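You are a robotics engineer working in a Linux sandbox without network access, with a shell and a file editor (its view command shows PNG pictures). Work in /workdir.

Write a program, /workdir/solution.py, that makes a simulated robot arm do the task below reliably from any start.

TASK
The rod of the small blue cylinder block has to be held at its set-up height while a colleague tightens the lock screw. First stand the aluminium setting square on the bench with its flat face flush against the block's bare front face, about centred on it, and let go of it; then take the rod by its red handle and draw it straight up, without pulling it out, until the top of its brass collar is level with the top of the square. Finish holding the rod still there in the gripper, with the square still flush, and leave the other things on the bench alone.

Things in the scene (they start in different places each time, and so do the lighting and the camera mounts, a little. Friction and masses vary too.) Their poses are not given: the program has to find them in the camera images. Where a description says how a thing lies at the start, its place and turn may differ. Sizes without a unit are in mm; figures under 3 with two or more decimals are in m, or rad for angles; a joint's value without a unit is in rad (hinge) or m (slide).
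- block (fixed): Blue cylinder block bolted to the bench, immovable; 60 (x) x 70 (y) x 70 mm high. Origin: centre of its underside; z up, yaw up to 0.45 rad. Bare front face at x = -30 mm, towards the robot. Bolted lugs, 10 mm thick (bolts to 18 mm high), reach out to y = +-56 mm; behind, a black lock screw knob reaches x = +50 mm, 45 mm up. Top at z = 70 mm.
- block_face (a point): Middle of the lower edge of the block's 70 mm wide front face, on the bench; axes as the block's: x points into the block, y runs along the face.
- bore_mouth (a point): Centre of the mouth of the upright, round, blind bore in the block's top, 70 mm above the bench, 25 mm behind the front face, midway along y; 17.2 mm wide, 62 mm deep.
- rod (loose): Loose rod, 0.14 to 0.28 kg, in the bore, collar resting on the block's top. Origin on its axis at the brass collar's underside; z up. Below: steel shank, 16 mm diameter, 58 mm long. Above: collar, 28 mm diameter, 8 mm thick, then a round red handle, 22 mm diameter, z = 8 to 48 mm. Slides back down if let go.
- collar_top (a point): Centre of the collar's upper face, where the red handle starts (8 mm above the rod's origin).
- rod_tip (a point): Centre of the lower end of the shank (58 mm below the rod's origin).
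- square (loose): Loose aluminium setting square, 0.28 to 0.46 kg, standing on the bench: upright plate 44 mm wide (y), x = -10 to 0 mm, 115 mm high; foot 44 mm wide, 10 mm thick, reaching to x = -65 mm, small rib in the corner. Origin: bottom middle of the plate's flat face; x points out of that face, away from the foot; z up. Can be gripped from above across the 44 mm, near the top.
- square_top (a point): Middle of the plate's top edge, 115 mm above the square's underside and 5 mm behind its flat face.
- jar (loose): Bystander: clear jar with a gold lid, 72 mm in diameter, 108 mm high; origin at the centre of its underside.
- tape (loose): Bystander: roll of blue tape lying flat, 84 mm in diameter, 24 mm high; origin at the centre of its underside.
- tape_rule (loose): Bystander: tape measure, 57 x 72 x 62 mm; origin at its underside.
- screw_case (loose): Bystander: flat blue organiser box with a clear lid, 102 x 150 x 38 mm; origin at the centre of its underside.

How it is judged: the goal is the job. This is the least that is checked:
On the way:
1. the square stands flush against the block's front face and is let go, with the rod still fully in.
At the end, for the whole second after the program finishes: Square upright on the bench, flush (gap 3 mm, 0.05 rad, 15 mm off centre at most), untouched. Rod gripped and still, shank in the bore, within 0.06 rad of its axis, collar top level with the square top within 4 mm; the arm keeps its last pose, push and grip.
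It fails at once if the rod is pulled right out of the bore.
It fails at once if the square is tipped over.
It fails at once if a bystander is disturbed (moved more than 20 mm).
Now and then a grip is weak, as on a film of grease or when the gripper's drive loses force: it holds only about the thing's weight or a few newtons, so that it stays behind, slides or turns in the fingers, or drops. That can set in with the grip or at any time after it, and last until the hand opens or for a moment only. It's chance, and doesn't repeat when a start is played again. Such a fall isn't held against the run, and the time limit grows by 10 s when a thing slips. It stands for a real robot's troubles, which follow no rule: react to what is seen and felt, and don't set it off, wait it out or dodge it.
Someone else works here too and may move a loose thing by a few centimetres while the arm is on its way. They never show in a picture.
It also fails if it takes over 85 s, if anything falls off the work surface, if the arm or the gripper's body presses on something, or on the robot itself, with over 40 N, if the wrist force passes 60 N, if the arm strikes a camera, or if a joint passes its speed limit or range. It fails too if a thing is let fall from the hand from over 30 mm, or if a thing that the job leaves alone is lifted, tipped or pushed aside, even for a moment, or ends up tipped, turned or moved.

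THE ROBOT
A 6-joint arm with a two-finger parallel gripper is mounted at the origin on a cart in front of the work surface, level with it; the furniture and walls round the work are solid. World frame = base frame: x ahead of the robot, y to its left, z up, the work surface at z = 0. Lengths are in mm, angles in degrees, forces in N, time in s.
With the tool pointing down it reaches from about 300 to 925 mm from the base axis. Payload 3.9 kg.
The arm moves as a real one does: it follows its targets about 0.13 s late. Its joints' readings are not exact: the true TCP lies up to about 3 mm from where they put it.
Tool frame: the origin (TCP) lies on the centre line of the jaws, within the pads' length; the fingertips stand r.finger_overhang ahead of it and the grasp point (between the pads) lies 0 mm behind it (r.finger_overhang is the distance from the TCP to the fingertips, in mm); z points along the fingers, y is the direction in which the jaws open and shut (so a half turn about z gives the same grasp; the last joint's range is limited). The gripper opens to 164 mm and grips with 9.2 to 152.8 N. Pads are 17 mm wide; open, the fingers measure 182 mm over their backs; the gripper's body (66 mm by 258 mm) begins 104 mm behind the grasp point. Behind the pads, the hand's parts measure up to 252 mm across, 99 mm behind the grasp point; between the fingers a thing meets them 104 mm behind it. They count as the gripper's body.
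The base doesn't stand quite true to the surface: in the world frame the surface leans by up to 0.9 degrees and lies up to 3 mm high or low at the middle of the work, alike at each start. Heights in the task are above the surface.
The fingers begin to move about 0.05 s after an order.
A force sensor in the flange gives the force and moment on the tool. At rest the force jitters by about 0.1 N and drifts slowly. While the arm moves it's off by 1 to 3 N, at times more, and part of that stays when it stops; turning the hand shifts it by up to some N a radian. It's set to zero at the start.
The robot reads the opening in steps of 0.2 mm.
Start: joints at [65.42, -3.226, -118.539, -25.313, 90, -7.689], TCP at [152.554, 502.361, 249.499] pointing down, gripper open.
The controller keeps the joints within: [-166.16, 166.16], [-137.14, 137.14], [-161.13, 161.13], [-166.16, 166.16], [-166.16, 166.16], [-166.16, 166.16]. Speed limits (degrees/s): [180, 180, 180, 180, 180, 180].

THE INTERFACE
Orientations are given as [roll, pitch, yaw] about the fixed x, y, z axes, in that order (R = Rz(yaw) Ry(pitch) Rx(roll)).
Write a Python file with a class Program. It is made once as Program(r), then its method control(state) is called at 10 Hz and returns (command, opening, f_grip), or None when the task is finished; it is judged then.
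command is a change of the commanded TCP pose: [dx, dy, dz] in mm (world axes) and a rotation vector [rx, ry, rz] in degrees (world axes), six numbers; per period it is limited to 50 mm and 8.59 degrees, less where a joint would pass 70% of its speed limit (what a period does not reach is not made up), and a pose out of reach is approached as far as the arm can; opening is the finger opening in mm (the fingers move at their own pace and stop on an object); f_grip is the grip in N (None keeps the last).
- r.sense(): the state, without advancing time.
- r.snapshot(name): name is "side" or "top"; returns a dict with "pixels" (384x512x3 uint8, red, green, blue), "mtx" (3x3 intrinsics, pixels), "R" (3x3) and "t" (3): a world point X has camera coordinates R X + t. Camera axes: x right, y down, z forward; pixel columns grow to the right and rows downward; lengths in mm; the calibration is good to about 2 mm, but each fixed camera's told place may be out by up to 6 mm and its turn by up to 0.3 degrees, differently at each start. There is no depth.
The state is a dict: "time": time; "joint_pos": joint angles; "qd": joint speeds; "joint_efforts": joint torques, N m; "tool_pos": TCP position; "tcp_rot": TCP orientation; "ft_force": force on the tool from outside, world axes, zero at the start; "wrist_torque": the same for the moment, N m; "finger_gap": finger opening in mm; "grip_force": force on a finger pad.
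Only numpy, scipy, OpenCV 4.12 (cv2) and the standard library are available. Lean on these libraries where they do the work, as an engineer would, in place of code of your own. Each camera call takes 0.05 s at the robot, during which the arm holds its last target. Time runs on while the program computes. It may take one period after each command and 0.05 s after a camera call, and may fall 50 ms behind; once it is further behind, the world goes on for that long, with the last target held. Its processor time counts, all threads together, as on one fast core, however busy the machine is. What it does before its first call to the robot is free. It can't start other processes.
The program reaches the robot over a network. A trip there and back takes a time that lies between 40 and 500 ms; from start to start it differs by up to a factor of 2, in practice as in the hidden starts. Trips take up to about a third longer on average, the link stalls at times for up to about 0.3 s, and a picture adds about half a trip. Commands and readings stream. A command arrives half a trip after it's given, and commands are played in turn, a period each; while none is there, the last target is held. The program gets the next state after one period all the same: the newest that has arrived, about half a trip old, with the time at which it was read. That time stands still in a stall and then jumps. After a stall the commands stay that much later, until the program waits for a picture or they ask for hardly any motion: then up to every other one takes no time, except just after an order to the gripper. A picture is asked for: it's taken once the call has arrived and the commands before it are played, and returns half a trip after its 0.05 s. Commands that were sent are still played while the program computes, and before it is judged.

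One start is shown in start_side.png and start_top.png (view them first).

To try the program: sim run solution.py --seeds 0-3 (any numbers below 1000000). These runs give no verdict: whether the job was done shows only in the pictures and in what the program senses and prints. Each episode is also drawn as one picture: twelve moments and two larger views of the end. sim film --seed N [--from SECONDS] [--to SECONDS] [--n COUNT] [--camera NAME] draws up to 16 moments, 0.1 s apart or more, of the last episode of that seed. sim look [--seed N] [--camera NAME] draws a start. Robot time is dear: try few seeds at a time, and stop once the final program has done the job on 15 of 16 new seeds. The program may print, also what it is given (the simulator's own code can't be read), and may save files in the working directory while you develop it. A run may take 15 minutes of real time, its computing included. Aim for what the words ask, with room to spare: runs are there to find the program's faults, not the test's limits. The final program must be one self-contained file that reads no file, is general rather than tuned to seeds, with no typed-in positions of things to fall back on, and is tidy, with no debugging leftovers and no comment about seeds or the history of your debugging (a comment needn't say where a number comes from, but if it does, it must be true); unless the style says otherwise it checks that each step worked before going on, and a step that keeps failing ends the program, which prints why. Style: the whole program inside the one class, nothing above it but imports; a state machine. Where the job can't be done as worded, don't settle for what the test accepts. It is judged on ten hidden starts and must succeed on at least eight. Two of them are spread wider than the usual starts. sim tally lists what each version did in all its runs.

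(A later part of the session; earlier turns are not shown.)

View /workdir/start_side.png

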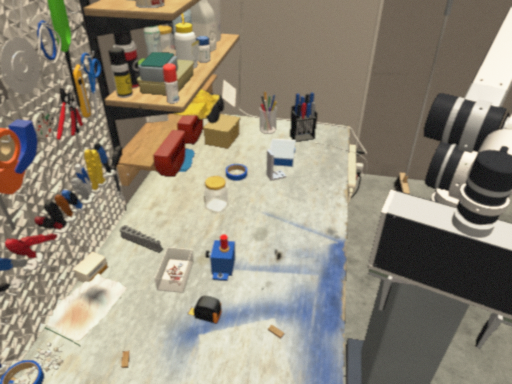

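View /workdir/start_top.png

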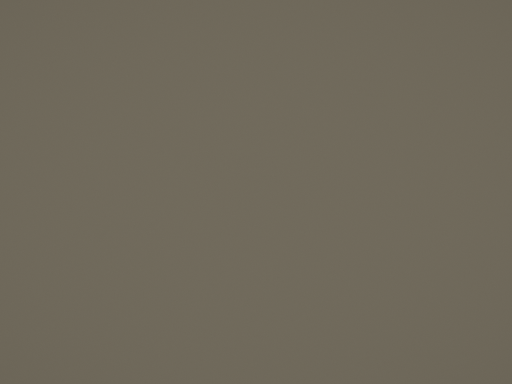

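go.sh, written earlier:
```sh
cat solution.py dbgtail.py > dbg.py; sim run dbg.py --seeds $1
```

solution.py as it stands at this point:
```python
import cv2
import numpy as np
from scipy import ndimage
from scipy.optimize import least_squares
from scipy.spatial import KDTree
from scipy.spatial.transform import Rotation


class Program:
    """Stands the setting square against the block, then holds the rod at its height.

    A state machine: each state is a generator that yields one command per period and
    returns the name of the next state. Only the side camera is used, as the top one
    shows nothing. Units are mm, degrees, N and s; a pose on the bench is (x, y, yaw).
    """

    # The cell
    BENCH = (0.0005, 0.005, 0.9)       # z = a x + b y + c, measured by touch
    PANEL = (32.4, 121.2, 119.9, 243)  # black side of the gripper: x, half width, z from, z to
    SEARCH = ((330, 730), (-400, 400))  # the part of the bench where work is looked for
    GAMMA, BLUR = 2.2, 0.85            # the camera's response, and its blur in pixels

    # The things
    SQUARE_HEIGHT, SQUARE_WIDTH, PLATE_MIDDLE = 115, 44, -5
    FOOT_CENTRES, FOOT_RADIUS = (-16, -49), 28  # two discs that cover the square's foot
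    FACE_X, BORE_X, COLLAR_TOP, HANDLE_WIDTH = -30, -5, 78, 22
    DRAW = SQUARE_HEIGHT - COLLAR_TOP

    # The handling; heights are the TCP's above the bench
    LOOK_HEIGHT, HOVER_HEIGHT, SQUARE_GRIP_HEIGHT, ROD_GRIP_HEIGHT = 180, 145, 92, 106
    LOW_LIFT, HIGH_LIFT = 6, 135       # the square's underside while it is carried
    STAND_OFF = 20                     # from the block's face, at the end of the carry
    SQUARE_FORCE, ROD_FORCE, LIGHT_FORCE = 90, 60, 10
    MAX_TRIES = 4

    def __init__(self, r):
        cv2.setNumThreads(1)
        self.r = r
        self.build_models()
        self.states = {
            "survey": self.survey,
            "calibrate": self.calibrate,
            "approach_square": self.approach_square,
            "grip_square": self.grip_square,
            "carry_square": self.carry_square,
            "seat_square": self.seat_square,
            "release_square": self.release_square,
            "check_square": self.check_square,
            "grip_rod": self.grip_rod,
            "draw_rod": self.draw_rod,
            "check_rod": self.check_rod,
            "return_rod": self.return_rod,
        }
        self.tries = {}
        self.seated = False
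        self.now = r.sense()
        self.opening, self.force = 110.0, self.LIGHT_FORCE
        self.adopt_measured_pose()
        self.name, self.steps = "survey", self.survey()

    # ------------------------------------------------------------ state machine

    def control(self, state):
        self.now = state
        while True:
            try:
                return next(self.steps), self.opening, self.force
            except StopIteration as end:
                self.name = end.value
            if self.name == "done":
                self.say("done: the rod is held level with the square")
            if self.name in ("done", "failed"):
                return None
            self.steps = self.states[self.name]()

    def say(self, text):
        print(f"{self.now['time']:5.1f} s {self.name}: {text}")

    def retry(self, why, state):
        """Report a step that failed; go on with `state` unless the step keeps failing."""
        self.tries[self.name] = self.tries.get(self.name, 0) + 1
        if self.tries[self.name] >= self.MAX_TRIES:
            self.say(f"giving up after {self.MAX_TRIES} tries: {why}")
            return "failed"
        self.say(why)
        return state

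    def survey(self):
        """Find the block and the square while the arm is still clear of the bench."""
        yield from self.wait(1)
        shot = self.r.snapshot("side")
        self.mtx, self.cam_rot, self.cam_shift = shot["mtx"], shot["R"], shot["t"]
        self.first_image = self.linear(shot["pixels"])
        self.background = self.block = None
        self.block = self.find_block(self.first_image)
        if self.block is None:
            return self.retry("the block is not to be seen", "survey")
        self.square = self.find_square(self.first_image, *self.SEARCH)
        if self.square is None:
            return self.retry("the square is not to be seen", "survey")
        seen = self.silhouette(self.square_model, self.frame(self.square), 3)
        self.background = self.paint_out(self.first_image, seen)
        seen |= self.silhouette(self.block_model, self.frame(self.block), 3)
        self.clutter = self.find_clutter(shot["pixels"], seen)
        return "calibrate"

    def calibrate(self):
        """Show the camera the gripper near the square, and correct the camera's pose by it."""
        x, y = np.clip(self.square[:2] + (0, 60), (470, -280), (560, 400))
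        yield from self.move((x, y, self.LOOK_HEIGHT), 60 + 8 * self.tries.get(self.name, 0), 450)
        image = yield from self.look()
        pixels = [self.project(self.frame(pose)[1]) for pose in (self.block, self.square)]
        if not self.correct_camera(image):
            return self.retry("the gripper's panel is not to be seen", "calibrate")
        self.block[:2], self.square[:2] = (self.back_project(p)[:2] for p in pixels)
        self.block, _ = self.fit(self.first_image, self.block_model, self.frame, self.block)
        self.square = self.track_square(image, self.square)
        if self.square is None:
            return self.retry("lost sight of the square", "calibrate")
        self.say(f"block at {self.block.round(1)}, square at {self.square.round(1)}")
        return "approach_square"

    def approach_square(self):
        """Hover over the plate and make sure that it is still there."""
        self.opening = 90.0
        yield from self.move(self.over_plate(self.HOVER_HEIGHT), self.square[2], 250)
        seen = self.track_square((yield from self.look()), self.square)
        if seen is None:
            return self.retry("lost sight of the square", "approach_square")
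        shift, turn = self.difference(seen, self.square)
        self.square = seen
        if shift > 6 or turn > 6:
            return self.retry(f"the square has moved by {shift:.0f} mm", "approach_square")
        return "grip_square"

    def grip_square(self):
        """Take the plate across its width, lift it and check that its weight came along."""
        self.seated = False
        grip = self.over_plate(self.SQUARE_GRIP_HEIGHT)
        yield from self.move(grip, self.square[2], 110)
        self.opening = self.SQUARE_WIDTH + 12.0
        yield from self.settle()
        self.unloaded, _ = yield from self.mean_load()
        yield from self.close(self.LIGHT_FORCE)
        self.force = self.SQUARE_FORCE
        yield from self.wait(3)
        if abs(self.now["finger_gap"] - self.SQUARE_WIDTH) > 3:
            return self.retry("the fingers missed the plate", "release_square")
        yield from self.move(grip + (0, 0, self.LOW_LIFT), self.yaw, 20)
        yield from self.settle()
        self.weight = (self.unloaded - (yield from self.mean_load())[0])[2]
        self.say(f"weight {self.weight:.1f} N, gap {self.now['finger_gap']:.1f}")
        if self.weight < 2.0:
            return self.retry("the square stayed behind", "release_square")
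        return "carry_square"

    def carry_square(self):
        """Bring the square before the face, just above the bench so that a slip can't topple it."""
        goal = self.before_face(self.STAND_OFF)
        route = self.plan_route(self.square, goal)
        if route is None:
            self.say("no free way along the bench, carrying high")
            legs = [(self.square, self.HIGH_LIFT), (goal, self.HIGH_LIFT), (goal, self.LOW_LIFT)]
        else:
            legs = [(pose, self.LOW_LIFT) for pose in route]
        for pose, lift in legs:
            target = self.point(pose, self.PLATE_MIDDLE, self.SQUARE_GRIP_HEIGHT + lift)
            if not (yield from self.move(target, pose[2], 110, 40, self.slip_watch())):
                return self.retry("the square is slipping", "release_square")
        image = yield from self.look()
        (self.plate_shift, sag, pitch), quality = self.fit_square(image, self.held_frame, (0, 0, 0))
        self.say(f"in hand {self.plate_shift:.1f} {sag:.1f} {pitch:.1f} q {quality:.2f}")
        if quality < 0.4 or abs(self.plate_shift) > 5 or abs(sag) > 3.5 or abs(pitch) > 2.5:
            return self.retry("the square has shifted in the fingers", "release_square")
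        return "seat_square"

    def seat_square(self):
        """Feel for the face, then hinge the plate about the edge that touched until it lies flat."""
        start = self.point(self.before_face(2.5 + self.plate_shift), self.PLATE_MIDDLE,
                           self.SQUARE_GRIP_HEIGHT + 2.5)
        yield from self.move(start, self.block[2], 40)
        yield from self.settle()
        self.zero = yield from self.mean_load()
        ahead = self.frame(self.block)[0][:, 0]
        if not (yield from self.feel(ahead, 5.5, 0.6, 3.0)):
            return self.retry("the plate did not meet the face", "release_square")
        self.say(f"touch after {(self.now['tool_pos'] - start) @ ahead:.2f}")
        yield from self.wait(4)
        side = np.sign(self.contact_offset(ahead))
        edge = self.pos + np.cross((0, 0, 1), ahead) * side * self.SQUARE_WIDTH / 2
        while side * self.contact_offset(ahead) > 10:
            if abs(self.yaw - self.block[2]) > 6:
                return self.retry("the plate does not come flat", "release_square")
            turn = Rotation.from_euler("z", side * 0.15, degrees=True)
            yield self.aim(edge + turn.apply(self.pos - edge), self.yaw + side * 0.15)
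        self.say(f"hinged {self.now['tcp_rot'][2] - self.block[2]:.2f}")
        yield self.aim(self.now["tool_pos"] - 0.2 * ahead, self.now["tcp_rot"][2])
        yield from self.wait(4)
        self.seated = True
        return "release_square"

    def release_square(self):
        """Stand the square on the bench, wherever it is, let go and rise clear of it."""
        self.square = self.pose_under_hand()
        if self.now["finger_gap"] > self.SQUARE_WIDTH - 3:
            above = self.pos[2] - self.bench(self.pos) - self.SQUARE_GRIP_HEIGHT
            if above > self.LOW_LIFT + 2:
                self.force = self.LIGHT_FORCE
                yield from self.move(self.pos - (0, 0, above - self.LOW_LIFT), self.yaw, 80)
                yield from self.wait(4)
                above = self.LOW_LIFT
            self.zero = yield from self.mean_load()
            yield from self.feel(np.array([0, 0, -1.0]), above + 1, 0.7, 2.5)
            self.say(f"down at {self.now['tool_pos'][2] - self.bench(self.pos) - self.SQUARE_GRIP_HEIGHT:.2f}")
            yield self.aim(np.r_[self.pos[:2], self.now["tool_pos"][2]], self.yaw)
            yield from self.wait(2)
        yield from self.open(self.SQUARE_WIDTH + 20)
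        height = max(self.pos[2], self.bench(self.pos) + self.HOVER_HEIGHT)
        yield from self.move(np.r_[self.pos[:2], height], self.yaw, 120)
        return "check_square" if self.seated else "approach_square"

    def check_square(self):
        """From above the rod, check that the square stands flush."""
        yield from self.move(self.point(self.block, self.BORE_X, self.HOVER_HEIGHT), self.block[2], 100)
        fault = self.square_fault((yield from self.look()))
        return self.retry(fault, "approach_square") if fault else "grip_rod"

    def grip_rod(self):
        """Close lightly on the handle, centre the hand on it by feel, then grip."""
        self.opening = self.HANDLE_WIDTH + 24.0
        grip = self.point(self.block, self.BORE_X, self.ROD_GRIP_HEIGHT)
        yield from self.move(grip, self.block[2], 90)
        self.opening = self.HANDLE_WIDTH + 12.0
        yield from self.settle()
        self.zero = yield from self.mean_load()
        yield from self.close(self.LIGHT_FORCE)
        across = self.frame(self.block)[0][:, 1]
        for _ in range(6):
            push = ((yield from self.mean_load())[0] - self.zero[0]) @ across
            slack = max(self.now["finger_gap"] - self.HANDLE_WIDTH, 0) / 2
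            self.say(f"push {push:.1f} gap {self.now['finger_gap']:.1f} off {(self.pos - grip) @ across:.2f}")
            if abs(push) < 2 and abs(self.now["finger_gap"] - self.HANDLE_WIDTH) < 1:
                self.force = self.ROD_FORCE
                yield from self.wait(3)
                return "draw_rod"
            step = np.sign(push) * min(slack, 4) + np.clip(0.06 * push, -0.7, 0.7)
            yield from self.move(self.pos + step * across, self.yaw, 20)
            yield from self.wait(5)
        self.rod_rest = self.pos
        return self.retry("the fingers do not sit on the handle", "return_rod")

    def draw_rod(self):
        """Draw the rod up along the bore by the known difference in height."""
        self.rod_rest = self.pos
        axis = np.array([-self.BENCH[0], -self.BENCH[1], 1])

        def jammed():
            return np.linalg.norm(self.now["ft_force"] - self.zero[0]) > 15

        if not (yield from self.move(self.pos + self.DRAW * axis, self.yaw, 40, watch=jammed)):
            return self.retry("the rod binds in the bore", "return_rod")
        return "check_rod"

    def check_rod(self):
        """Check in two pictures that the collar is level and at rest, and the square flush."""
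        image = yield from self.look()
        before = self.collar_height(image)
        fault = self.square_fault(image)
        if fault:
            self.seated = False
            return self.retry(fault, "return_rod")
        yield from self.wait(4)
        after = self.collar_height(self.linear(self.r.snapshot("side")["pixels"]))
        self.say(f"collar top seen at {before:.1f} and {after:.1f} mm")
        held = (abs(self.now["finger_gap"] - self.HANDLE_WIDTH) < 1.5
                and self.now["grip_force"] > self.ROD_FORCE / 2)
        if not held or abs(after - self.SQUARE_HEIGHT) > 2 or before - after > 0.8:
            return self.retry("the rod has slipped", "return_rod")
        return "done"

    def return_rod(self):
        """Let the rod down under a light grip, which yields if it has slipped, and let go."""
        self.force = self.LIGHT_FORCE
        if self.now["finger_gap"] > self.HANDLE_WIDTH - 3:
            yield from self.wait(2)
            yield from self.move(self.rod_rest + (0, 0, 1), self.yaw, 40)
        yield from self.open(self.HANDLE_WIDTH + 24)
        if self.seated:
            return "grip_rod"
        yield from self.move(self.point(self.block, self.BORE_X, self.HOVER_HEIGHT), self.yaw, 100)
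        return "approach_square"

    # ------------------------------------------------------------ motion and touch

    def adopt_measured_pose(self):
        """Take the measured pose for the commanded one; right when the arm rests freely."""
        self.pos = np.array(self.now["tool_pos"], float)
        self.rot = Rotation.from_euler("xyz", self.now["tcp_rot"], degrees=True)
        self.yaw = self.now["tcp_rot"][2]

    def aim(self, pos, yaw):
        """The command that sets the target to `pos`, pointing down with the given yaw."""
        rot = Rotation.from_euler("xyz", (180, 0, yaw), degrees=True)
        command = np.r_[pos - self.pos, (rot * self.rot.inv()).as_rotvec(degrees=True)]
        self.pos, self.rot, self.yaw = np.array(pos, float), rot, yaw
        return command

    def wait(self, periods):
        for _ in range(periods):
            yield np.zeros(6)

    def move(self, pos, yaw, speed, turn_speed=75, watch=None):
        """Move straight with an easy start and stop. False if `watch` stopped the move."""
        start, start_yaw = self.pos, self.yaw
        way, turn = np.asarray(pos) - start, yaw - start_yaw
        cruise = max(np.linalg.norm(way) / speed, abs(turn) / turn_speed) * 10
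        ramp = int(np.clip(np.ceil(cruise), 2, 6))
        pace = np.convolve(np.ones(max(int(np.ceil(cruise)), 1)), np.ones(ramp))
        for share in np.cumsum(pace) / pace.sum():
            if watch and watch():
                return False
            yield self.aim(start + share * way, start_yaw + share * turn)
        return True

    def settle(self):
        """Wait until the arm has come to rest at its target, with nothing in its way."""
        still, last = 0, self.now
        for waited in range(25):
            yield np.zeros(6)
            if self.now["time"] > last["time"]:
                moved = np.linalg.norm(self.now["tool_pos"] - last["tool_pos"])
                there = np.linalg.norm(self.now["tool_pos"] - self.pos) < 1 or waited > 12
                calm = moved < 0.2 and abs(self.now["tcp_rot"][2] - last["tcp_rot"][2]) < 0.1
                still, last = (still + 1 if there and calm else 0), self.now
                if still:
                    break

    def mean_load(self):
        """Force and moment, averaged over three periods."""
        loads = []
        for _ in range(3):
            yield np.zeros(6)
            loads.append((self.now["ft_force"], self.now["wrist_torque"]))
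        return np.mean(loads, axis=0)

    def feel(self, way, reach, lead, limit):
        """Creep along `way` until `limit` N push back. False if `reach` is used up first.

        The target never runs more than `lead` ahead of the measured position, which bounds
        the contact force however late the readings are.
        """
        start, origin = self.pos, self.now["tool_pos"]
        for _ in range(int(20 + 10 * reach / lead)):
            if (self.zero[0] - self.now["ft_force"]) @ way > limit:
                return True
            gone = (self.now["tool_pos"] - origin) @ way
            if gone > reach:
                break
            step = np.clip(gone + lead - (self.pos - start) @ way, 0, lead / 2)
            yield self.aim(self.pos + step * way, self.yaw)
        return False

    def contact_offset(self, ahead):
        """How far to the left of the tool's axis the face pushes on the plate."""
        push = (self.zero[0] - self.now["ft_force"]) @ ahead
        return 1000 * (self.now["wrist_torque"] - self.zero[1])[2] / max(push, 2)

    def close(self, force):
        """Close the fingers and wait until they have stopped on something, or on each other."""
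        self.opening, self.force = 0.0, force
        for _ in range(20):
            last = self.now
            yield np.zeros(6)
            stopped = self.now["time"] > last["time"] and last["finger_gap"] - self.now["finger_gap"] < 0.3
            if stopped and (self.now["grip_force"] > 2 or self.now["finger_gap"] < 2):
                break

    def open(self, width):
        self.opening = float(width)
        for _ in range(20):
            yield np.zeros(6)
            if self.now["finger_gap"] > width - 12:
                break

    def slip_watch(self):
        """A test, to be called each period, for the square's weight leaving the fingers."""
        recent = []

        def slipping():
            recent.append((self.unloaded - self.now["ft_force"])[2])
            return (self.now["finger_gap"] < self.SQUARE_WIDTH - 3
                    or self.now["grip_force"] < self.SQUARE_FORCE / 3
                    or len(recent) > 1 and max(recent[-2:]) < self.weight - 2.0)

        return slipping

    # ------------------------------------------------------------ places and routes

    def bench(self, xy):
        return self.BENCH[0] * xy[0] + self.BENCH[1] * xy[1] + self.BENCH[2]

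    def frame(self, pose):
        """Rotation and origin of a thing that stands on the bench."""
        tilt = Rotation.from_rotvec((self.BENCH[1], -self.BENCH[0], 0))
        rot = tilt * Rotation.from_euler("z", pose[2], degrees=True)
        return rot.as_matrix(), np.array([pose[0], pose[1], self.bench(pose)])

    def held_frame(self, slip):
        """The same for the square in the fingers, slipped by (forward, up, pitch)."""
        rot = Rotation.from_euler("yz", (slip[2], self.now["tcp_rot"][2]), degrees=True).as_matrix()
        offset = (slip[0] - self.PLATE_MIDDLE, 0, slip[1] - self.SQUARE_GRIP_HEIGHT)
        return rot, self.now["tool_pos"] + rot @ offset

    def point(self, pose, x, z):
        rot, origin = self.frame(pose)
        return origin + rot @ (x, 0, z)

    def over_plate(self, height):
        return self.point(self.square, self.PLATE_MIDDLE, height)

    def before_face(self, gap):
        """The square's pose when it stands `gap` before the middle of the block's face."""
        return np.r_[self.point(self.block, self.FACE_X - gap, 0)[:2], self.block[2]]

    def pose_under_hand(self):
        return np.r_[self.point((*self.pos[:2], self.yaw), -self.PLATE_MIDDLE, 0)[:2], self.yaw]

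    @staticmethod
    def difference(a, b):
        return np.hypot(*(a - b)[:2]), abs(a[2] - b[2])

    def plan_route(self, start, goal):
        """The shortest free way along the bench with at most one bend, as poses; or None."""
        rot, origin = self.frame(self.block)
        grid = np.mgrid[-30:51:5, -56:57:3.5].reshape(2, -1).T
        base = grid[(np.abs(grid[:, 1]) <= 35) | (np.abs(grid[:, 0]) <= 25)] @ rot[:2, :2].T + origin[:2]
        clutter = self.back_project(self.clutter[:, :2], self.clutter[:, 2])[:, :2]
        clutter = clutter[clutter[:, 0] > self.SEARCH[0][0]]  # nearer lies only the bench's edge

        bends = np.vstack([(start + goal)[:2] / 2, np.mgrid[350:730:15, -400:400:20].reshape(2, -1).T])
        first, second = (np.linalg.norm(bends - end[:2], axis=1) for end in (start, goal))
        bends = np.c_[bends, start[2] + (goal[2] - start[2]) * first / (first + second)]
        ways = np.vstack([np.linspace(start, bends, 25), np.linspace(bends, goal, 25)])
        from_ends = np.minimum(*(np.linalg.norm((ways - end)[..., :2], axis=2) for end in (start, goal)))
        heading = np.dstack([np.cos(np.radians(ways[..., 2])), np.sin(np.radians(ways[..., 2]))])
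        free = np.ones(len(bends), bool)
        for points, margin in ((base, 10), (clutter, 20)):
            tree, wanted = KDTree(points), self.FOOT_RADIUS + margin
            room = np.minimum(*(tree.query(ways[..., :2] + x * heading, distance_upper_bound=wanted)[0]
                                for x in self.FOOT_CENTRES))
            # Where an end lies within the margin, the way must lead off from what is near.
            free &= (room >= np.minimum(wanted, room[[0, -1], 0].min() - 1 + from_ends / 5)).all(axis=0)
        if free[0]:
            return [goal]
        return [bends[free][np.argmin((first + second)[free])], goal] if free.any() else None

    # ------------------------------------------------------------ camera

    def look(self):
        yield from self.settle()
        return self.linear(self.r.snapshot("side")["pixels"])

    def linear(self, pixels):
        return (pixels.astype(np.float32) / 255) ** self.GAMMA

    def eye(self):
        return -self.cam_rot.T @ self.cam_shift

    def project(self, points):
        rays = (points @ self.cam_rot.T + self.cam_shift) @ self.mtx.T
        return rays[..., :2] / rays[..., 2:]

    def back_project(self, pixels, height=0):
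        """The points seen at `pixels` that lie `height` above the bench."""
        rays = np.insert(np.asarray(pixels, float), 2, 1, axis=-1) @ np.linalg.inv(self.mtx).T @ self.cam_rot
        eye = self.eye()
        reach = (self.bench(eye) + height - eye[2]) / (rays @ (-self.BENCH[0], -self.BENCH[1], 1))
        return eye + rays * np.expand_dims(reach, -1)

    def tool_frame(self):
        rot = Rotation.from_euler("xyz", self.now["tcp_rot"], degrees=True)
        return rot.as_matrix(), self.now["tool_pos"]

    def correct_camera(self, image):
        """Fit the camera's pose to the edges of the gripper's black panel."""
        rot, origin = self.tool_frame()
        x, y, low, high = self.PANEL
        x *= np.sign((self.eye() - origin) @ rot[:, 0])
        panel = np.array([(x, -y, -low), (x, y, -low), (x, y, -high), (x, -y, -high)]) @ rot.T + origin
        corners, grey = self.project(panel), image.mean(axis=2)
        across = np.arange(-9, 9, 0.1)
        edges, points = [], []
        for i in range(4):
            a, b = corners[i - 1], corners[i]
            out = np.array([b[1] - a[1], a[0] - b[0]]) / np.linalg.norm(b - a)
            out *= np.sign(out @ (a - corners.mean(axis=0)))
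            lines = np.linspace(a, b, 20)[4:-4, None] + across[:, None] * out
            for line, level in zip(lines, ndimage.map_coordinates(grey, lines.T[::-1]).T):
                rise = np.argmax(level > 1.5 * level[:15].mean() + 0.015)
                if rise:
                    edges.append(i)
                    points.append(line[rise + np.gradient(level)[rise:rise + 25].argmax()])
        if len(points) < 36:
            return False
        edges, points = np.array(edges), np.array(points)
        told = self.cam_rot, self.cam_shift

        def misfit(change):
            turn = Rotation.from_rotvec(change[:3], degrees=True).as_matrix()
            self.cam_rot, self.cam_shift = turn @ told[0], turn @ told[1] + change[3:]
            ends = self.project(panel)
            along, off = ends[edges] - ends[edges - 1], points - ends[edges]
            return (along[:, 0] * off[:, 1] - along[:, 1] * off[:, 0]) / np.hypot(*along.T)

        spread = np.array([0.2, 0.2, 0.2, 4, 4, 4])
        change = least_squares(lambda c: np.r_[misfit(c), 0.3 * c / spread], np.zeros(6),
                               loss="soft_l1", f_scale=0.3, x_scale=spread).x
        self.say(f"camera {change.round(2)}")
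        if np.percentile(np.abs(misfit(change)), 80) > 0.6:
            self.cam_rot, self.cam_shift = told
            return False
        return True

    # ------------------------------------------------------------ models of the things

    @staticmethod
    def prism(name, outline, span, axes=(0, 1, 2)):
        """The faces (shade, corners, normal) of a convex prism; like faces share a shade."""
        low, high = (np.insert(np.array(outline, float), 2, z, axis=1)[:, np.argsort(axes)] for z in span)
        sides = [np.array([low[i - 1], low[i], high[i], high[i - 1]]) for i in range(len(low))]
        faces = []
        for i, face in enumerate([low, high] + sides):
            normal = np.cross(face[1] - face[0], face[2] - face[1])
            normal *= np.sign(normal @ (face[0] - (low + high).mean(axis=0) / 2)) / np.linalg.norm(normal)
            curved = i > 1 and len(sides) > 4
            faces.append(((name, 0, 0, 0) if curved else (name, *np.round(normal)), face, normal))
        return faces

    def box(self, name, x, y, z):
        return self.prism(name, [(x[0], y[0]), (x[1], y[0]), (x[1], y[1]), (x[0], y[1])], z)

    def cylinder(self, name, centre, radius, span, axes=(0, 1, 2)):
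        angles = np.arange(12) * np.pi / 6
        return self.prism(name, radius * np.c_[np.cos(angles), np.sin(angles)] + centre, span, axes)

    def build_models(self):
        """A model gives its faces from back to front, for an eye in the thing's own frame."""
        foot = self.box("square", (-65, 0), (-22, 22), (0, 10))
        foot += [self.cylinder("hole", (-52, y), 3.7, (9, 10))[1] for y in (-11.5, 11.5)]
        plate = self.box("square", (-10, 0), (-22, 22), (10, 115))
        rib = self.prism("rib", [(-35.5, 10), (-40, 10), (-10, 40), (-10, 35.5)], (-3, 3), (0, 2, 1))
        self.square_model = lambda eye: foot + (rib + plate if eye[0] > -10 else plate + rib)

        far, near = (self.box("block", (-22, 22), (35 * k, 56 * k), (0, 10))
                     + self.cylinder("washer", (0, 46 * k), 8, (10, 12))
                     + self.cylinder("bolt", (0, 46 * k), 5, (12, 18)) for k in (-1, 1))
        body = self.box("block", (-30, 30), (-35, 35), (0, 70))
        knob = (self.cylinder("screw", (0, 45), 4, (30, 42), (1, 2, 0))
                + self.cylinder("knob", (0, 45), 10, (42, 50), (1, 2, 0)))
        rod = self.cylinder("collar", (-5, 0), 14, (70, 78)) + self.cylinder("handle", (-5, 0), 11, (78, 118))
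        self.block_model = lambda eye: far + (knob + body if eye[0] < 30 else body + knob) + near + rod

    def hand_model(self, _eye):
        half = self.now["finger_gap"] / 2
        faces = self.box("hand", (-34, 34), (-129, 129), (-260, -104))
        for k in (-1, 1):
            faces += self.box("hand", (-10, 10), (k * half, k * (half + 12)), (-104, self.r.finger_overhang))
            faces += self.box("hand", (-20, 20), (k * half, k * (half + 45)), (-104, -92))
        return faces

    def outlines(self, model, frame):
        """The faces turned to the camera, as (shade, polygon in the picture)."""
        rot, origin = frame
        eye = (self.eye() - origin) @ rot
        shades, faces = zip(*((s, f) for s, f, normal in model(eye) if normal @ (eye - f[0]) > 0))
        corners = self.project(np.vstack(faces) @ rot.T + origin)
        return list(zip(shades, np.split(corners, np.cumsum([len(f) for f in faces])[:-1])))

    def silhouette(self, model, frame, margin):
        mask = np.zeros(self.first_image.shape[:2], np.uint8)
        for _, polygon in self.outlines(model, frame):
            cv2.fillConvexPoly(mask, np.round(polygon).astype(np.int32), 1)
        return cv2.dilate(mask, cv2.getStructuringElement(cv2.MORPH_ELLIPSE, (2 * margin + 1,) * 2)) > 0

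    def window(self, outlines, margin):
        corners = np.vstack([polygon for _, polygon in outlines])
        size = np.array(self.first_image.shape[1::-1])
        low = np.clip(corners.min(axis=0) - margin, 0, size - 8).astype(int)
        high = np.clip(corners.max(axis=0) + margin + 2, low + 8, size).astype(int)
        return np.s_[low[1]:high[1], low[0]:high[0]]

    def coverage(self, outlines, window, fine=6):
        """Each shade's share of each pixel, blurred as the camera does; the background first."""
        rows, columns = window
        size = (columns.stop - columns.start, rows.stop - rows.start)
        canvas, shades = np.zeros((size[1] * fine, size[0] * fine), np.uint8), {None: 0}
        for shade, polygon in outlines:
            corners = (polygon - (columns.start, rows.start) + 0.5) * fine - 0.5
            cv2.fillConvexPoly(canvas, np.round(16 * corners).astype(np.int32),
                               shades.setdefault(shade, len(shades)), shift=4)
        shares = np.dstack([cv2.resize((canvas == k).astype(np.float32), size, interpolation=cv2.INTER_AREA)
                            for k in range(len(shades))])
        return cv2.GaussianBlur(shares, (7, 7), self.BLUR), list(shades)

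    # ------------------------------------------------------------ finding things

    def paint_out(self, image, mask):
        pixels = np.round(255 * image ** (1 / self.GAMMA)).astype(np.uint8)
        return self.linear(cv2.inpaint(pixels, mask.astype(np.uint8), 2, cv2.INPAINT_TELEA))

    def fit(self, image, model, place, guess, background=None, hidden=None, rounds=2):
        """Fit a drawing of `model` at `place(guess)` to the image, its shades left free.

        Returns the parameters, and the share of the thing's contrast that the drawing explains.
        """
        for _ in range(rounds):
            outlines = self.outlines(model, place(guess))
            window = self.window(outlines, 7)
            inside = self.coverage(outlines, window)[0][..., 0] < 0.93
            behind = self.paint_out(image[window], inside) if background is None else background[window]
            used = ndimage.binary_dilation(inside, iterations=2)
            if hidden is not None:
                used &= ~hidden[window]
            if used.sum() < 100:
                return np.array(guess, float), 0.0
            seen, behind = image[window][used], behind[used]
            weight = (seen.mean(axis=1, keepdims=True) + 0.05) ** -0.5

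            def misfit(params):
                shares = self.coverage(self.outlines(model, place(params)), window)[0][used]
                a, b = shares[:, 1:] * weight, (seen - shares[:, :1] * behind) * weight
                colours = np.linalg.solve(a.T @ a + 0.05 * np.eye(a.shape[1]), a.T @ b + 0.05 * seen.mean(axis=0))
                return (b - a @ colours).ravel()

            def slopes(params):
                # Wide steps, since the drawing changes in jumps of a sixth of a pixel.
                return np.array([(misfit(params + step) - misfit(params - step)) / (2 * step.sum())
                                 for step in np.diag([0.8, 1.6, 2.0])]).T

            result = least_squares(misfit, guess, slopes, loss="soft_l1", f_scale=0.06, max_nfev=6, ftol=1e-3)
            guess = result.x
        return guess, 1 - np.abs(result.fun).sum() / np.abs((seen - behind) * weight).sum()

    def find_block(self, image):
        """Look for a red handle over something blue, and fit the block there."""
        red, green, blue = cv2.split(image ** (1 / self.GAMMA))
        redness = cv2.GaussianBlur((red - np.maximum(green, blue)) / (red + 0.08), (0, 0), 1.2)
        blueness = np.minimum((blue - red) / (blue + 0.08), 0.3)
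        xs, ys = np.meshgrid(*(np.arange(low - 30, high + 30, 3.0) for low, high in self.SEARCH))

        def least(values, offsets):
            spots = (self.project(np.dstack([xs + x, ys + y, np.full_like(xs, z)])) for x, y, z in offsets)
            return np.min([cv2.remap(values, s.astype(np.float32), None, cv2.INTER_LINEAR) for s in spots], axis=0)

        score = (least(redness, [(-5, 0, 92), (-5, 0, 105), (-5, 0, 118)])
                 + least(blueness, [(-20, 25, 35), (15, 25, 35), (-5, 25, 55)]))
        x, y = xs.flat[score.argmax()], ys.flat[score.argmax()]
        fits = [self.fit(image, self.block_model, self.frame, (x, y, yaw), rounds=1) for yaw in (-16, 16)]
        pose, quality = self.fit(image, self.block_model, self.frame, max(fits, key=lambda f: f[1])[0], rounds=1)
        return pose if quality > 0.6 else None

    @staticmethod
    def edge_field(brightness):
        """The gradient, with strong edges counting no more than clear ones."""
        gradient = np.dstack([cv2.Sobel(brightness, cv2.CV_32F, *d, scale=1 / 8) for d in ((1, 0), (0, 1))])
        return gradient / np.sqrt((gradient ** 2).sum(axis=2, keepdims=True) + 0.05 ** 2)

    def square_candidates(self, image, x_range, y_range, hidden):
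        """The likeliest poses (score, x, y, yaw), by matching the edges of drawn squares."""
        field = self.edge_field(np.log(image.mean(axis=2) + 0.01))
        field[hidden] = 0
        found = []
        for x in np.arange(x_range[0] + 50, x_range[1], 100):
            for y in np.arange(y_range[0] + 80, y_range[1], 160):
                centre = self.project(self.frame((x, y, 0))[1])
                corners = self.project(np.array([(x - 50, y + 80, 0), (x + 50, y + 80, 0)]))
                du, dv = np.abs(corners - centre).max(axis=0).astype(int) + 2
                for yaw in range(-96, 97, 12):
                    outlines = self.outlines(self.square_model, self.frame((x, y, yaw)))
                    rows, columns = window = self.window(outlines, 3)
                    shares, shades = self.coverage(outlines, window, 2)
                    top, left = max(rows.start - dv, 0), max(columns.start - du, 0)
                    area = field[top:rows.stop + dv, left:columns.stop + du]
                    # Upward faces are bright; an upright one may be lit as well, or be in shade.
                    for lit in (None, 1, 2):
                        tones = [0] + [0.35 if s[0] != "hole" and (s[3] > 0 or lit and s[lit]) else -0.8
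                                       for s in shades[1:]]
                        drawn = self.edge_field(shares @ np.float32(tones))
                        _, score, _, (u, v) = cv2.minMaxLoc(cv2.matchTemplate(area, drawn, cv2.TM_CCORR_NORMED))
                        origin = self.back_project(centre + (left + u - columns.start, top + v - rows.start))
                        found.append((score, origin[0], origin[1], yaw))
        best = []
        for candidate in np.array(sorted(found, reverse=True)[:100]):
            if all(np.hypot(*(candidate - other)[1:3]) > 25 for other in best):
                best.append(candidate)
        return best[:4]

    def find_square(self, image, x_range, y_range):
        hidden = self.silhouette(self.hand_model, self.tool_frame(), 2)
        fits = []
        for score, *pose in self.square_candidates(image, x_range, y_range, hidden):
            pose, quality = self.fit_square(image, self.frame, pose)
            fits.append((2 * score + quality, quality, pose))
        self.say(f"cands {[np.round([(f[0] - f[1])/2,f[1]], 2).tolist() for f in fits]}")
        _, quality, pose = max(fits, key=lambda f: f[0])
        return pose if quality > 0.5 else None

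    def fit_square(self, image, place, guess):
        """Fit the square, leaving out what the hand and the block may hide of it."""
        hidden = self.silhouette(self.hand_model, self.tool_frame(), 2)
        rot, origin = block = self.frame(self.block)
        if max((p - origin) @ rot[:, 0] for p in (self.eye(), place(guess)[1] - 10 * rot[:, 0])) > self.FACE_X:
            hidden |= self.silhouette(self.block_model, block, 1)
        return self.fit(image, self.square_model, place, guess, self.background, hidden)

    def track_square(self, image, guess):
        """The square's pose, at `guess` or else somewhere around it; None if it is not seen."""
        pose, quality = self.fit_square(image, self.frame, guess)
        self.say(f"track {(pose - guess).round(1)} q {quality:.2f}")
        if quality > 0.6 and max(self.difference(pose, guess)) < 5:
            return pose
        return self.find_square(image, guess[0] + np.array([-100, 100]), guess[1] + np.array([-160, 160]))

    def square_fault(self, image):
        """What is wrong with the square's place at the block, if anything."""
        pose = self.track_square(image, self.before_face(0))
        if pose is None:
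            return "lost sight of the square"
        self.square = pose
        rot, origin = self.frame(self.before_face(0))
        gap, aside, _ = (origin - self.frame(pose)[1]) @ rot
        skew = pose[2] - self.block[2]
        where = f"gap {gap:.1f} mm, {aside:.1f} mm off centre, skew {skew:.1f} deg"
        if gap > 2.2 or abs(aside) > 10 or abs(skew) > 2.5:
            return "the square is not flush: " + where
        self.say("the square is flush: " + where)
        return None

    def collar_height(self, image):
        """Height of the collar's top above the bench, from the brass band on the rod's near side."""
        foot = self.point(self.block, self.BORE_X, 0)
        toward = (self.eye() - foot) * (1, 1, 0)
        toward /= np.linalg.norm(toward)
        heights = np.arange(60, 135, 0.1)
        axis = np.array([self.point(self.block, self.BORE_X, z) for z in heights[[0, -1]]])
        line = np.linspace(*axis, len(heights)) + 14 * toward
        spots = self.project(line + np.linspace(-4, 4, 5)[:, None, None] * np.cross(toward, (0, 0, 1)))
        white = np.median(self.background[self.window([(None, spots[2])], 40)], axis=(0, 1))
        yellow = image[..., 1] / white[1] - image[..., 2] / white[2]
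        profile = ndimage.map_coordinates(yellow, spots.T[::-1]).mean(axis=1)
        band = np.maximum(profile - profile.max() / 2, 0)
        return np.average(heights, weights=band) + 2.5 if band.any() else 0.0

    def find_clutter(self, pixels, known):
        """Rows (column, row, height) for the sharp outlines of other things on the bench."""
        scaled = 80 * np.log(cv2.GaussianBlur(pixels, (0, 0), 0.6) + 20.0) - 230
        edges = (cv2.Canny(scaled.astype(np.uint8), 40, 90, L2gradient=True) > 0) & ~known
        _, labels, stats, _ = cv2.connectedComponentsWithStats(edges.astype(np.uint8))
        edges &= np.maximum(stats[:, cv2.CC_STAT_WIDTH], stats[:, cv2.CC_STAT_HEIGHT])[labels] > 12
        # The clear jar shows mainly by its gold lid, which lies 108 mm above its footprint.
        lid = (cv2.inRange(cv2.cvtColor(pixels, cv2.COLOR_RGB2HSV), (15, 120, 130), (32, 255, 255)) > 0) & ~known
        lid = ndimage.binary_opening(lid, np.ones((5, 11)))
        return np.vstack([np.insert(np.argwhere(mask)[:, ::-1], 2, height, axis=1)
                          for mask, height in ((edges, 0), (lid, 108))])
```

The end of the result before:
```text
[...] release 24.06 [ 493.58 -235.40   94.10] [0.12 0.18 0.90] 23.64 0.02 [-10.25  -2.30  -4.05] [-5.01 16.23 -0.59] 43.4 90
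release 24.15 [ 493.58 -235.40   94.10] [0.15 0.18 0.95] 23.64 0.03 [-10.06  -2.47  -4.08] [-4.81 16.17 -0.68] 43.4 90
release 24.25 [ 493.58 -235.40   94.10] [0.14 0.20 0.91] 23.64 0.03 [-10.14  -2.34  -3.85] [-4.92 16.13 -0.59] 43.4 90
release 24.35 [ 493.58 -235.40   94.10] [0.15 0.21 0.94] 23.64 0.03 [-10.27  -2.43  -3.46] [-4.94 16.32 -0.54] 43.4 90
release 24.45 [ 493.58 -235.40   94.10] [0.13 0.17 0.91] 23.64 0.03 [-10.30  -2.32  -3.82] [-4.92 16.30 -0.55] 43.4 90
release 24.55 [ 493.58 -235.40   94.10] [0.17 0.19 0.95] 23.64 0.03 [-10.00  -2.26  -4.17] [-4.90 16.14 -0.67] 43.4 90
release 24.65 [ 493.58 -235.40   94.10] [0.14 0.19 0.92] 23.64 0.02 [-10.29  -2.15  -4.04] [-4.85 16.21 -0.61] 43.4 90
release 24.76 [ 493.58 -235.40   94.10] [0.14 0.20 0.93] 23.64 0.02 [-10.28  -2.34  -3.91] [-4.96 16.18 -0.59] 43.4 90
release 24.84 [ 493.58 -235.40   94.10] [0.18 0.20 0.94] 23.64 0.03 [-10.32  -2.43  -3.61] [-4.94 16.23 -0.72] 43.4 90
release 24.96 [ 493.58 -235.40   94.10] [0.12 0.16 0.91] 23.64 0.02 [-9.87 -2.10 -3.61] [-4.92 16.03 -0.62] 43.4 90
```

```bash
cd /workdir; python3 - <<'E'
t=open('solution.py').read()
def rep(a,b):
    global t
    assert a in t,a
    t=t.replace(a,b)
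rep("""        self.say(f"block at {self.block.round(1)}, square at {self.square.round(1)}")
""","""        self.say(f"block at {self.block.round(1)}, square at {self.square.round(1)}")
        yield from self.wait(1)
        self.adopt_measured_pose()
""")
rep("""        (self.plate_shift, sag, pitch), quality = self.fit_square(image, self.held_frame, (0, 0, 0))
        self.say(f"in hand {self.plate_shift:.1f} {sag:.1f} {pitch:.1f} q {quality:.2f}")
        if quality < 0.4 or abs(self.plate_shift) > 5 or abs(sag) > 3.5 or abs(pitch) > 2.5:
            return self.retry("the square has shifted in the fingers", "release_square")
""","""        (shift, rise, pitch), quality = self.fit_square(image, self.held_frame, (0, 0, 0))
        self.say(f"in hand {shift:.1f} {rise:.1f} {pitch:.1f} q {quality:.2f}")
        if quality < 0.4 or abs(shift) > 5 or abs(rise) > 4 or abs(pitch) > 3:
            return self.retry("the square has shifted in the fingers", "release_square")
        self.plate_lead = shift - min(np.radians(pitch), 0) * self.SQUARE_GRIP_HEIGHT
""")
rep("2.5 + self.plate_shift","3 + self.plate_lead")
rep("self.feel(ahead, 5.5, 0.6, 3.0)","self.feel(ahead, 6.5, 1.2, 3.0)")
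rep("above + 1, 0.7, 2.5","above, 1.0, 2.0")
rep("""        self.unloaded, _ = yield from self.mean_load()
""","""        unloaded = yield from self.mean_load()
""")
rep("""        self.weight = (self.unloaded - (yield from self.mean_load())[0])[2]
""","""        self.zero = yield from self.mean_load()
        self.weight = (unloaded - self.zero)[0, 2]
""")
a=t.index("    def slip_watch"); b=t.index("    # ------------------------------------------------------------ places")
t=t[:a]+'''    def slip_watch(self):
        """A test, to be called each period, for the square slipping onto the bench and dragging."""
        lighter = []

        def slipping():
            lighter.append(self.now["ft_force"][2] - self.zero[0, 2] > 0.7 * self.weight)
            return (self.now["finger_gap"] < self.SQUARE_WIDTH - 3
                    or self.now["grip_force"] < self.SQUARE_FORCE / 3
                    or np.hypot(*(self.now["wrist_torque"] - self.zero[1])[:2]) > 0.3
                    or sum(lighter[-2:]) == 2)

        return slipping

'''+t[b:]
rep("gap > 2.2 or abs(aside) > 10 or abs(skew) > 2.5","gap > 2.8 or abs(aside) > 10 or abs(skew) > 4")
open('solution.py','w').write(t)
E
sh go.sh 3-8
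```

```text
seed 3: stopped at 85.00 s: out of time (85.0 s, 1.54 s of it while the program computed)
  peaks (forces smoothed over 0.04 s; joint_speed as a share of its limit): {'wrist_N': 20.63, 'joint_speed': 0.39}; upsets: ['square was moved 25 mm at 3.2 s']
  printed:
      0.0 s survey: cands [[0.66, 0.92], [0.5, 0.0], [0.41, 0.38], [0.38, 0.5]]
      4.1 s calibrate: camera [ 0.08 -0.   -0.14  0.24 -0.07 -3.6 ]
      4.1 s calibrate: track [-12.7  21.4  -0.4] q 0.89
      4.1 s calibrate: cands [[0.6, 0.89], [0.39, 0.6], [0.37, 0.85], [0.36, -0.11]]
      4.1 s calibrate: block at [ 533.2 -232.1    3.6], square at [548.2  99.6 -21.3]
    log 374848
      7.3 s approach_square: track [-0.  0. -0.] q 0.89
     12.0 s grip_square: weight 3.6 N, gap 43.4
     16.9 s carry_square: in hand -0.8 -0.4 0.5 q 0.76
     21.5 s seat_square: touch after 4.23
     23.0 s seat_square: hinged 0.91
     25.3 s release_square: down at 0.11
     28.2 s check_square: track [-0.4 -1.3 -1.2] q 0.71
     28.2 s check_square: the square is flush: gap 0.5 mm, 1.2 mm off centre, skew -1.2 deg
     31.4 s grip_rod: push 3.6 gap 21.7 off 0.00
     32.4 s grip_rod: push 5.2 gap 21.9 off 0.22
     33.4 s grip_rod: push 5.4 gap 21.7 off 0.53
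     34.4 s grip_rod: push 4.5 gap 21.7 off 0.85
     35.4 s grip_rod: push 3.9 gap 21.7 off 1.12
     36.4 s grip_rod: push 3.3 gap 21.7 off 1.35
     37.1 s grip_rod: the fingers do not sit on the handle
     40.1 s grip_rod: push 2.2 gap 21.7 off 0.00
     41.1 s grip_rod: push 2.2 gap 21.7 off 0.13
     42.1 s grip_rod: push 4.7 gap 21.7 off 0.27
     43.1 s grip_rod: push 4.2 gap 21.7 off 0.55
     44.1 s grip_rod: push 2.3 gap 21.7 off 0.80
     45.1 s grip_rod: push 1.0 gap 21.7 off 0.94
     47.4 s check_rod: track [-0.5 -1.2 -1.1] q 0.70
     47.4 s check_rod: the square is flush: gap 0.6 mm, 1.2 mm off centre, skew -1.1 deg
     48.3 s check_rod: collar top seen at 117.3 and 117.1 mm
     48.3 s check_rod: the rod has slipped
     52.9 s grip_rod: push 2.8 gap 21.7 off 0.00
     53.9 s grip_rod: push 3.4 gap 21.7 off 0.17
     54.9 s grip_rod: push 5.3 gap 21.7 off 0.37
     55.9 s grip_rod: push 4.2 gap 21.7 off 0.69
     56.9 s grip_rod: push 1.9 gap 21.7 off 0.94
     59.3 s check_rod: track [-0.4 -1.3 -1.1] q 0.70
     59.3 s check_rod: the square is flush: gap 0.5 mm, 1.3 mm off centre, skew -1.1 deg
     60.2 s check_rod: collar top seen at 117.2 and 117.3 mm
     60.2 s check_rod: the rod has slipped
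     64.8 s grip_rod: push 2.4 gap 21.7 off 0.00
     65.8 s grip_rod: push 2.4 gap 21.7 off 0.15
     66.8 s grip_rod: push 4.6 gap 21.7 off 0.29
     67.8 s grip_rod: push 4.3 gap 21.7 off 0.57
     68.8 s grip_rod: push 2.4 gap 21.7 off 0.83
     69.8 s grip_rod: push 0.3 gap 21.7 off 0.97
     72.2 s check_rod: track [-0.5 -1.4 -1.2] q 0.70
     72.2 s check_rod: the square is flush: gap 0.6 mm, 1.3 mm off centre, skew -1.2 deg
     73.1 s check_rod: collar top seen at 117.5 and 117.2 mm
     73.1 s check_rod: the rod has slipped
     77.8 s grip_rod: push 2.6 gap 21.7 off 0.00
     78.8 s grip_rod: push 3.2 gap 21.7 off 0.16
     79.8 s grip_rod: push 5.1 gap 21.7 off 0.35
     80.8 s grip_rod: push 3.9 gap 21.7 off 0.65
     81.8 s grip_rod: push 1.7 gap 21.7 off 0.89
seed 4: ran (69.07 s, 0.97 s of it while the program computed)
  peaks (forces smoothed over 0.04 s; joint_speed as a share of its limit): {'wrist_N': 20.63, 'joint_speed': 0.38}
  printed:
      0.0 s survey: cands [[0.78, 0.88], [0.48, 0.41], [0.42, 0.73], [0.42, 0.54]]
      4.3 s calibrate: camera [ -0.06  -0.16  -0.38  -0.65   7.05 -21.34]
      4.3 s calibrate: the gripper's panel is not to be seen
    log 382786
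      5.9 s calibrate: camera [-0.07 -0.08 -0.26 -1.39  4.03 -7.38]
      5.9 s calibrate: the gripper's panel is not to be seen
      7.4 s calibrate: camera [-0.17  0.02 -0.13 -2.86  0.69 -1.77]
      7.4 s calibrate: the gripper's panel is not to be seen
      9.0 s calibrate: camera [-0.15  0.03 -0.52 -1.09  0.85  1.63]
      9.0 s calibrate: track [-0.5  0.  -1.3] q 0.87
      9.0 s calibrate: block at [611.3  85.3 -22.8], square at [ 643.4 -168.1  -15.5]
     12.4 s approach_square: track [-0.1  0.  -0.3] q 0.86
     17.0 s grip_square: weight 3.7 N, gap 43.4
     21.6 s carry_square: in hand -0.7 2.4 -1.2 q 0.82
     25.7 s seat_square: touch after 2.79
     26.2 s seat_square: hinged 0.04
     28.3 s release_square: down at -0.07
     31.4 s check_square: track [-1.6 -0.3  1.8] q 0.79
     31.4 s check_square: the square is flush: gap 1.4 mm, 0.9 mm off centre, skew 1.8 deg
     34.6 s grip_rod: push 3.2 gap 21.9 off 0.00
     35.6 s grip_rod: push 3.7 gap 21.9 off 0.19
     36.6 s grip_rod: push 3.3 gap 21.9 off 0.41
     37.6 s grip_rod: push 3.1 gap 21.9 off 0.61
     38.6 s grip_rod: push 2.5 gap 21.9 off 0.79
     39.6 s grip_rod: push 2.2 gap 21.9 off 0.94
     40.3 s grip_rod: the fingers do not sit on the handle
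     43.8 s grip_rod: push 3.1 gap 21.9 off 0.00
     44.8 s grip_rod: push 5.2 gap 21.9 off 0.19
     45.8 s grip_rod: push 5.4 gap 21.9 off 0.50
     46.8 s grip_rod: push 4.8 gap 21.9 off 0.82
     47.8 s grip_rod: push 4.2 gap 21.9 off 1.11
     48.8 s grip_rod: push 3.8 gap 21.9 off 1.36
     49.5 s grip_rod: the fingers do not sit on the handle
     52.7 s grip_rod: push 2.7 gap 21.9 off 0.00
     53.7 s grip_rod: push 3.0 gap 21.9 off 0.16
     54.7 s grip_rod: push 5.0 gap 21.9 off 0.34
     55.7 s grip_rod: push 4.1 gap 21.9 off 0.64
     56.7 s grip_rod: push 3.5 gap 21.9 off 0.89
     57.7 s grip_rod: push 3.0 gap 21.9 off 1.10
     58.4 s grip_rod: the fingers do not sit on the handle
     61.7 s grip_rod: push 3.0 gap 21.9 off 0.00
     62.7 s grip_rod: push 3.9 gap 21.9 off 0.18
     63.7 s grip_rod: push 5.4 gap 21.9 off 0.42
     64.7 s grip_rod: push 4.7 gap 21.9 off 0.74
     65.7 s grip_rod: push 4.6 gap 21.9 off 1.02
     66.7 s grip_rod: push 3.9 gap 21.9 off 1.29
     67.4 s grip_rod: giving up after 4 tries: the fingers do not sit on the handle
    log 382786
seed 5: ran (37.05 s, 1.6 s of it while the program computed)
  peaks (forces smoothed over 0.04 s; joint_speed as a share of its limit): {'wrist_N': 9.52, 'joint_speed': 0.38}
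  printed:
      0.0 s survey: cands [[0.66, 0.91], [0.49, 0.41], [0.43, 0.48], [0.37, 0.35]]
      4.3 s calibrate: camera [ -0.02  -0.16  -0.05   1.42   3.15 -11.51]
      4.3 s calibrate: track [0.1 0.1 0.3] q 0.85
      4.3 s calibrate: block at [ 431.8 -250.7  -11. ], square at [531.3 148.9 -21.6]
    log 404773
      7.4 s approach_square: track [-0.1 -0.  -0. ] q 0.87
     12.0 s grip_square: weight 5.4 N, gap 43.4
     17.2 s carry_square: in hand -0.7 -2.7 0.0 q 0.81
     21.5 s seat_square: touch after 3.83
     24.0 s seat_square: hinged 2.42
     25.7 s release_square: down at 0.89
     28.6 s check_square: track [-0.3  2.8  0.3] q 0.76
     28.6 s check_square: the square is flush: gap 0.9 mm, -2.7 mm off centre, skew 0.3 deg
     31.8 s grip_rod: push -1.6 gap 21.7 off 0.00
     34.2 s check_rod: track [-0.3  2.8  0.3] q 0.74
     34.2 s check_rod: the square is flush: gap 0.9 mm, -2.7 mm off centre, skew 0.3 deg
     35.1 s check_rod: collar top seen at 115.1 and 115.4 mm
     35.1 s done: done: the rod is held level with the square
    log 404773
seed 6: ran (66.38 s, 1.41 s of it while the program computed)
  peaks (forces smoothed over 0.04 s; joint_speed as a share of its limit): {'wrist_N': 8.86, 'joint_speed': 0.37}
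  printed:
      0.0 s survey: cands [[0.71, 0.85], [0.45, 0.51], [0.44, 0.65], [0.43, 0.5]]
      4.5 s calibrate: camera [-1.100e-01  1.000e-02  1.900e-01 -5.700e-01  2.440e+00 -1.372e+01]
      4.5 s calibrate: the gripper's panel is not to be seen
      5.8 s calibrate: camera [ -0.22  -0.03   0.5   -0.66  -0.36 -10.64]
      5.8 s calibrate: the gripper's panel is not to be seen
    log 377874
      7.1 s calibrate: camera [-0.16 -0.05  0.3   0.4   0.43 -8.68]
      7.1 s calibrate: the gripper's panel is not to be seen
      8.4 s calibrate: camera [-0.11 -0.04  0.08  1.11  1.08 -7.49]
      8.4 s calibrate: track [ 0.   0.  -0.2] q 0.81
      8.4 s calibrate: block at [522.1 230.1  -7.3], square at [ 568.9 -123.4    4.4]
     11.3 s approach_square: track [ 0.2  0.1 -0.4] q 0.79
     15.8 s grip_square: weight 3.0 N, gap 43.4
     21.1 s carry_square: in hand 1.3 2.2 -0.4 q 0.83
     24.6 s seat_square: touch after 3.12
     25.7 s seat_square: hinged 0.50
     26.9 s release_square: down at 1.52
     29.8 s check_square: track [-0.9 -1.5  1. ] q 0.78
     29.8 s check_square: the square is flush: gap 0.7 mm, 1.6 mm off centre, skew 1.0 deg
     32.8 s grip_rod: push 4.7 gap 21.9 off 0.00
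     33.8 s grip_rod: push 4.4 gap 21.9 off 0.28
     34.8 s grip_rod: push 4.2 gap 21.9 off 0.54
     35.8 s grip_rod: push 3.6 gap 21.9 off 0.79
     36.8 s grip_rod: push 3.0 gap 21.9 off 1.01
     37.8 s grip_rod: push 2.4 gap 21.9 off 1.19
     38.5 s grip_rod: the fingers do not sit on the handle
     41.7 s grip_rod: push 4.9 gap 21.9 off 0.00
     42.7 s grip_rod: push 5.1 gap 21.9 off 0.29
     43.6 s grip_rod: push 5.2 gap 21.9 off 0.60
     44.7 s grip_rod: push 4.9 gap 21.9 off 0.91
     45.7 s grip_rod: push 4.5 gap 21.9 off 1.21
     46.7 s grip_rod: push 4.0 gap 21.9 off 1.48
     47.4 s grip_rod: the fingers do not sit on the handle
     50.4 s grip_rod: push 3.8 gap 21.9 off 0.00
     51.4 s grip_rod: push 5.8 gap 21.9 off 0.23
     52.4 s grip_rod: push 5.6 gap 21.9 off 0.58
     53.4 s grip_rod: push 4.9 gap 21.9 off 0.92
     54.4 s grip_rod: push 4.1 gap 21.9 off 1.21
     55.4 s grip_rod: push 3.4 gap 21.9 off 1.46
     56.1 s grip_rod: the fingers do not sit on the handle
     59.1 s grip_rod: push 3.5 gap 21.9 off 0.00
     60.1 s grip_rod: push 5.3 gap 21.9 off 0.21
     61.1 s grip_rod: push 5.6 gap 21.9 off 0.53
     62.1 s grip_rod: push 4.6 gap 21.9 off 0.87
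     63.1 s grip_rod: push 4.0 gap 21.9 off 1.14
     64.1 s grip_rod: push 3.2 gap 21.9 off 1.38
     64.8 s grip_rod: giving up after 4 tries: the fingers do not sit on the handle
    log 377874
seed 7: ran (56.38 s, 1.79 s of it while the program computed)
  peaks (forces smoothed over 0.04 s; joint_speed as a share of its limit): {'wrist_N': 22.75, 'joint_speed': 0.34}
  printed:
      0.0 s survey: cands [[0.66, 0.84], [0.4, 0.79], [0.39, 0.13], [0.39, 0.55]]
      4.5 s calibrate: camera [  0.15  -0.55  -0.46   8.04   7.03 -10.12]
      4.5 s calibrate: track [ 0.1 -0.4 -1.5] q 0.81
      4.5 s calibrate: block at [582.3 -79.3 -15. ], square at [628.6 119.4   9.1]
    log 376609
      7.0 s approach_square: track [ 0.3 -0.5 -0.9] q 0.80
     11.4 s grip_square: weight 4.3 N, gap 43.4
     14.9 s carry_square: in hand -1.9 -0.9 -0.4 q 0.84
     19.2 s seat_square: touch after 4.20
     20.1 s seat_square: hinged -0.10
     22.3 s release_square: down at -0.11
     25.1 s check_square: track [-0.4  1.8  0.9] q 0.79
     25.1 s check_square: the square is flush: gap 0.8 mm, -1.7 mm off centre, skew 0.9 deg
     28.3 s grip_rod: push -0.3 gap 21.7 off 0.00
     30.6 s check_rod: track [-0.4  2.1  1.2] q 0.74
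     30.6 s check_rod: the square is flush: gap 0.9 mm, -1.9 mm off centre, skew 1.2 deg
     31.4 s check_rod: collar top seen at 117.9 and 118.3 mm
     31.4 s check_rod: the rod has slipped
     36.0 s grip_rod: push -0.7 gap 21.7 off 0.00
     38.3 s check_rod: track [-0.4  2.5  1.2] q 0.74
     38.3 s check_rod: the square is flush: gap 1.1 mm, -2.3 mm off centre, skew 1.2 deg
     39.1 s check_rod: collar top seen at 118.0 and 118.1 mm
     39.1 s check_rod: the rod has slipped
     43.7 s grip_rod: push -0.4 gap 21.7 off 0.00
     46.0 s check_rod: track [-0.4  2.3  1.3] q 0.74
     46.0 s check_rod: the square is flush: gap 1.0 mm, -2.1 mm off centre, skew 1.3 deg
     46.8 s check_rod: collar top seen at 118.0 and 118.2 mm
     46.8 s check_rod: the rod has slipped
     51.4 s grip_rod: push -0.4 gap 21.7 off 0.00
     53.7 s check_rod: track [-0.4  2.1  1.3] q 0.74
     53.7 s check_rod: the square is flush: gap 0.9 mm, -2.0 mm off centre, skew 1.3 deg
     54.5 s check_rod: collar top seen at 118.0 and 118.1 mm
     54.5 s check_rod: giving up after 4 tries: the rod has slipped
    log 376609
seed 8: ran (35.65 s, 2.1 s of it while the program computed)
  peaks (forces smoothed over 0.04 s; joint_speed as a share of its limit): {'wrist_N': 1.75, 'joint_speed': 0.35}; upsets: ['square was moved 16 mm at 4.6 s']
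  printed:
      0.0 s survey: cands [[0.74, 0.85], [0.45, 0.47], [0.43, 0.5], [0.4, 0.61]]
      5.2 s calibrate: camera [ -0.13   0.04   0.05  -0.69   0.82 -23.22]
      5.2 s calibrate: the gripper's panel is not to be seen
      6.2 s calibrate: camera [-1.600e-01 -3.000e-02 -3.730e+00  1.742e+01  1.284e+01 -6.648e+01]
      6.2 s calibrate: the gripper's panel is not to be seen
    log 402908
      7.2 s calibrate: camera [-1.900e-01 -1.000e-02 -2.490e+00  1.282e+01  8.260e+00 -5.206e+01]
      7.2 s calibrate: track [ 7.6 14.7 -0. ] q 0.68
      7.2 s calibrate: cands [[0.61, 0.7], [0.41, 0.16], [0.41, 0.65], [0.4, 0.3]]
      7.2 s calibrate: block at [473.  292.9  11. ], square at [ 579.3 -109.6    7.9]
     10.7 s approach_square: track [ 1.6 -2.4 -3.3] q 0.74
     14.6 s grip_square: the fingers missed the plate
     17.1 s approach_square: track [-1.9 -1.5 -1.1] q 0.76
     21.0 s grip_square: the fingers missed the plate
     23.6 s approach_square: track [-1.2 -0.2  0.1] q 0.73
     27.4 s grip_square: the fingers missed the plate
     30.1 s approach_square: track [-1.   0.9  0.9] q 0.75
     34.0 s grip_square: giving up after 4 tries: the fingers missed the plate
    log 402908
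seed 3 drawn, picture: /workdir/pics/film_39_3.png
seed 4 drawn, picture: /workdir/pics/film_39_4.png
seed 5 drawn, picture: /workdir/pics/film_39_5.png
seed 6 drawn, picture: /workdir/pics/film_39_6.png
seed 7 drawn, picture: /workdir/pics/film_39_7.png
seed 8 drawn, picture: /workdir/pics/film_39_8.png
6 run
```

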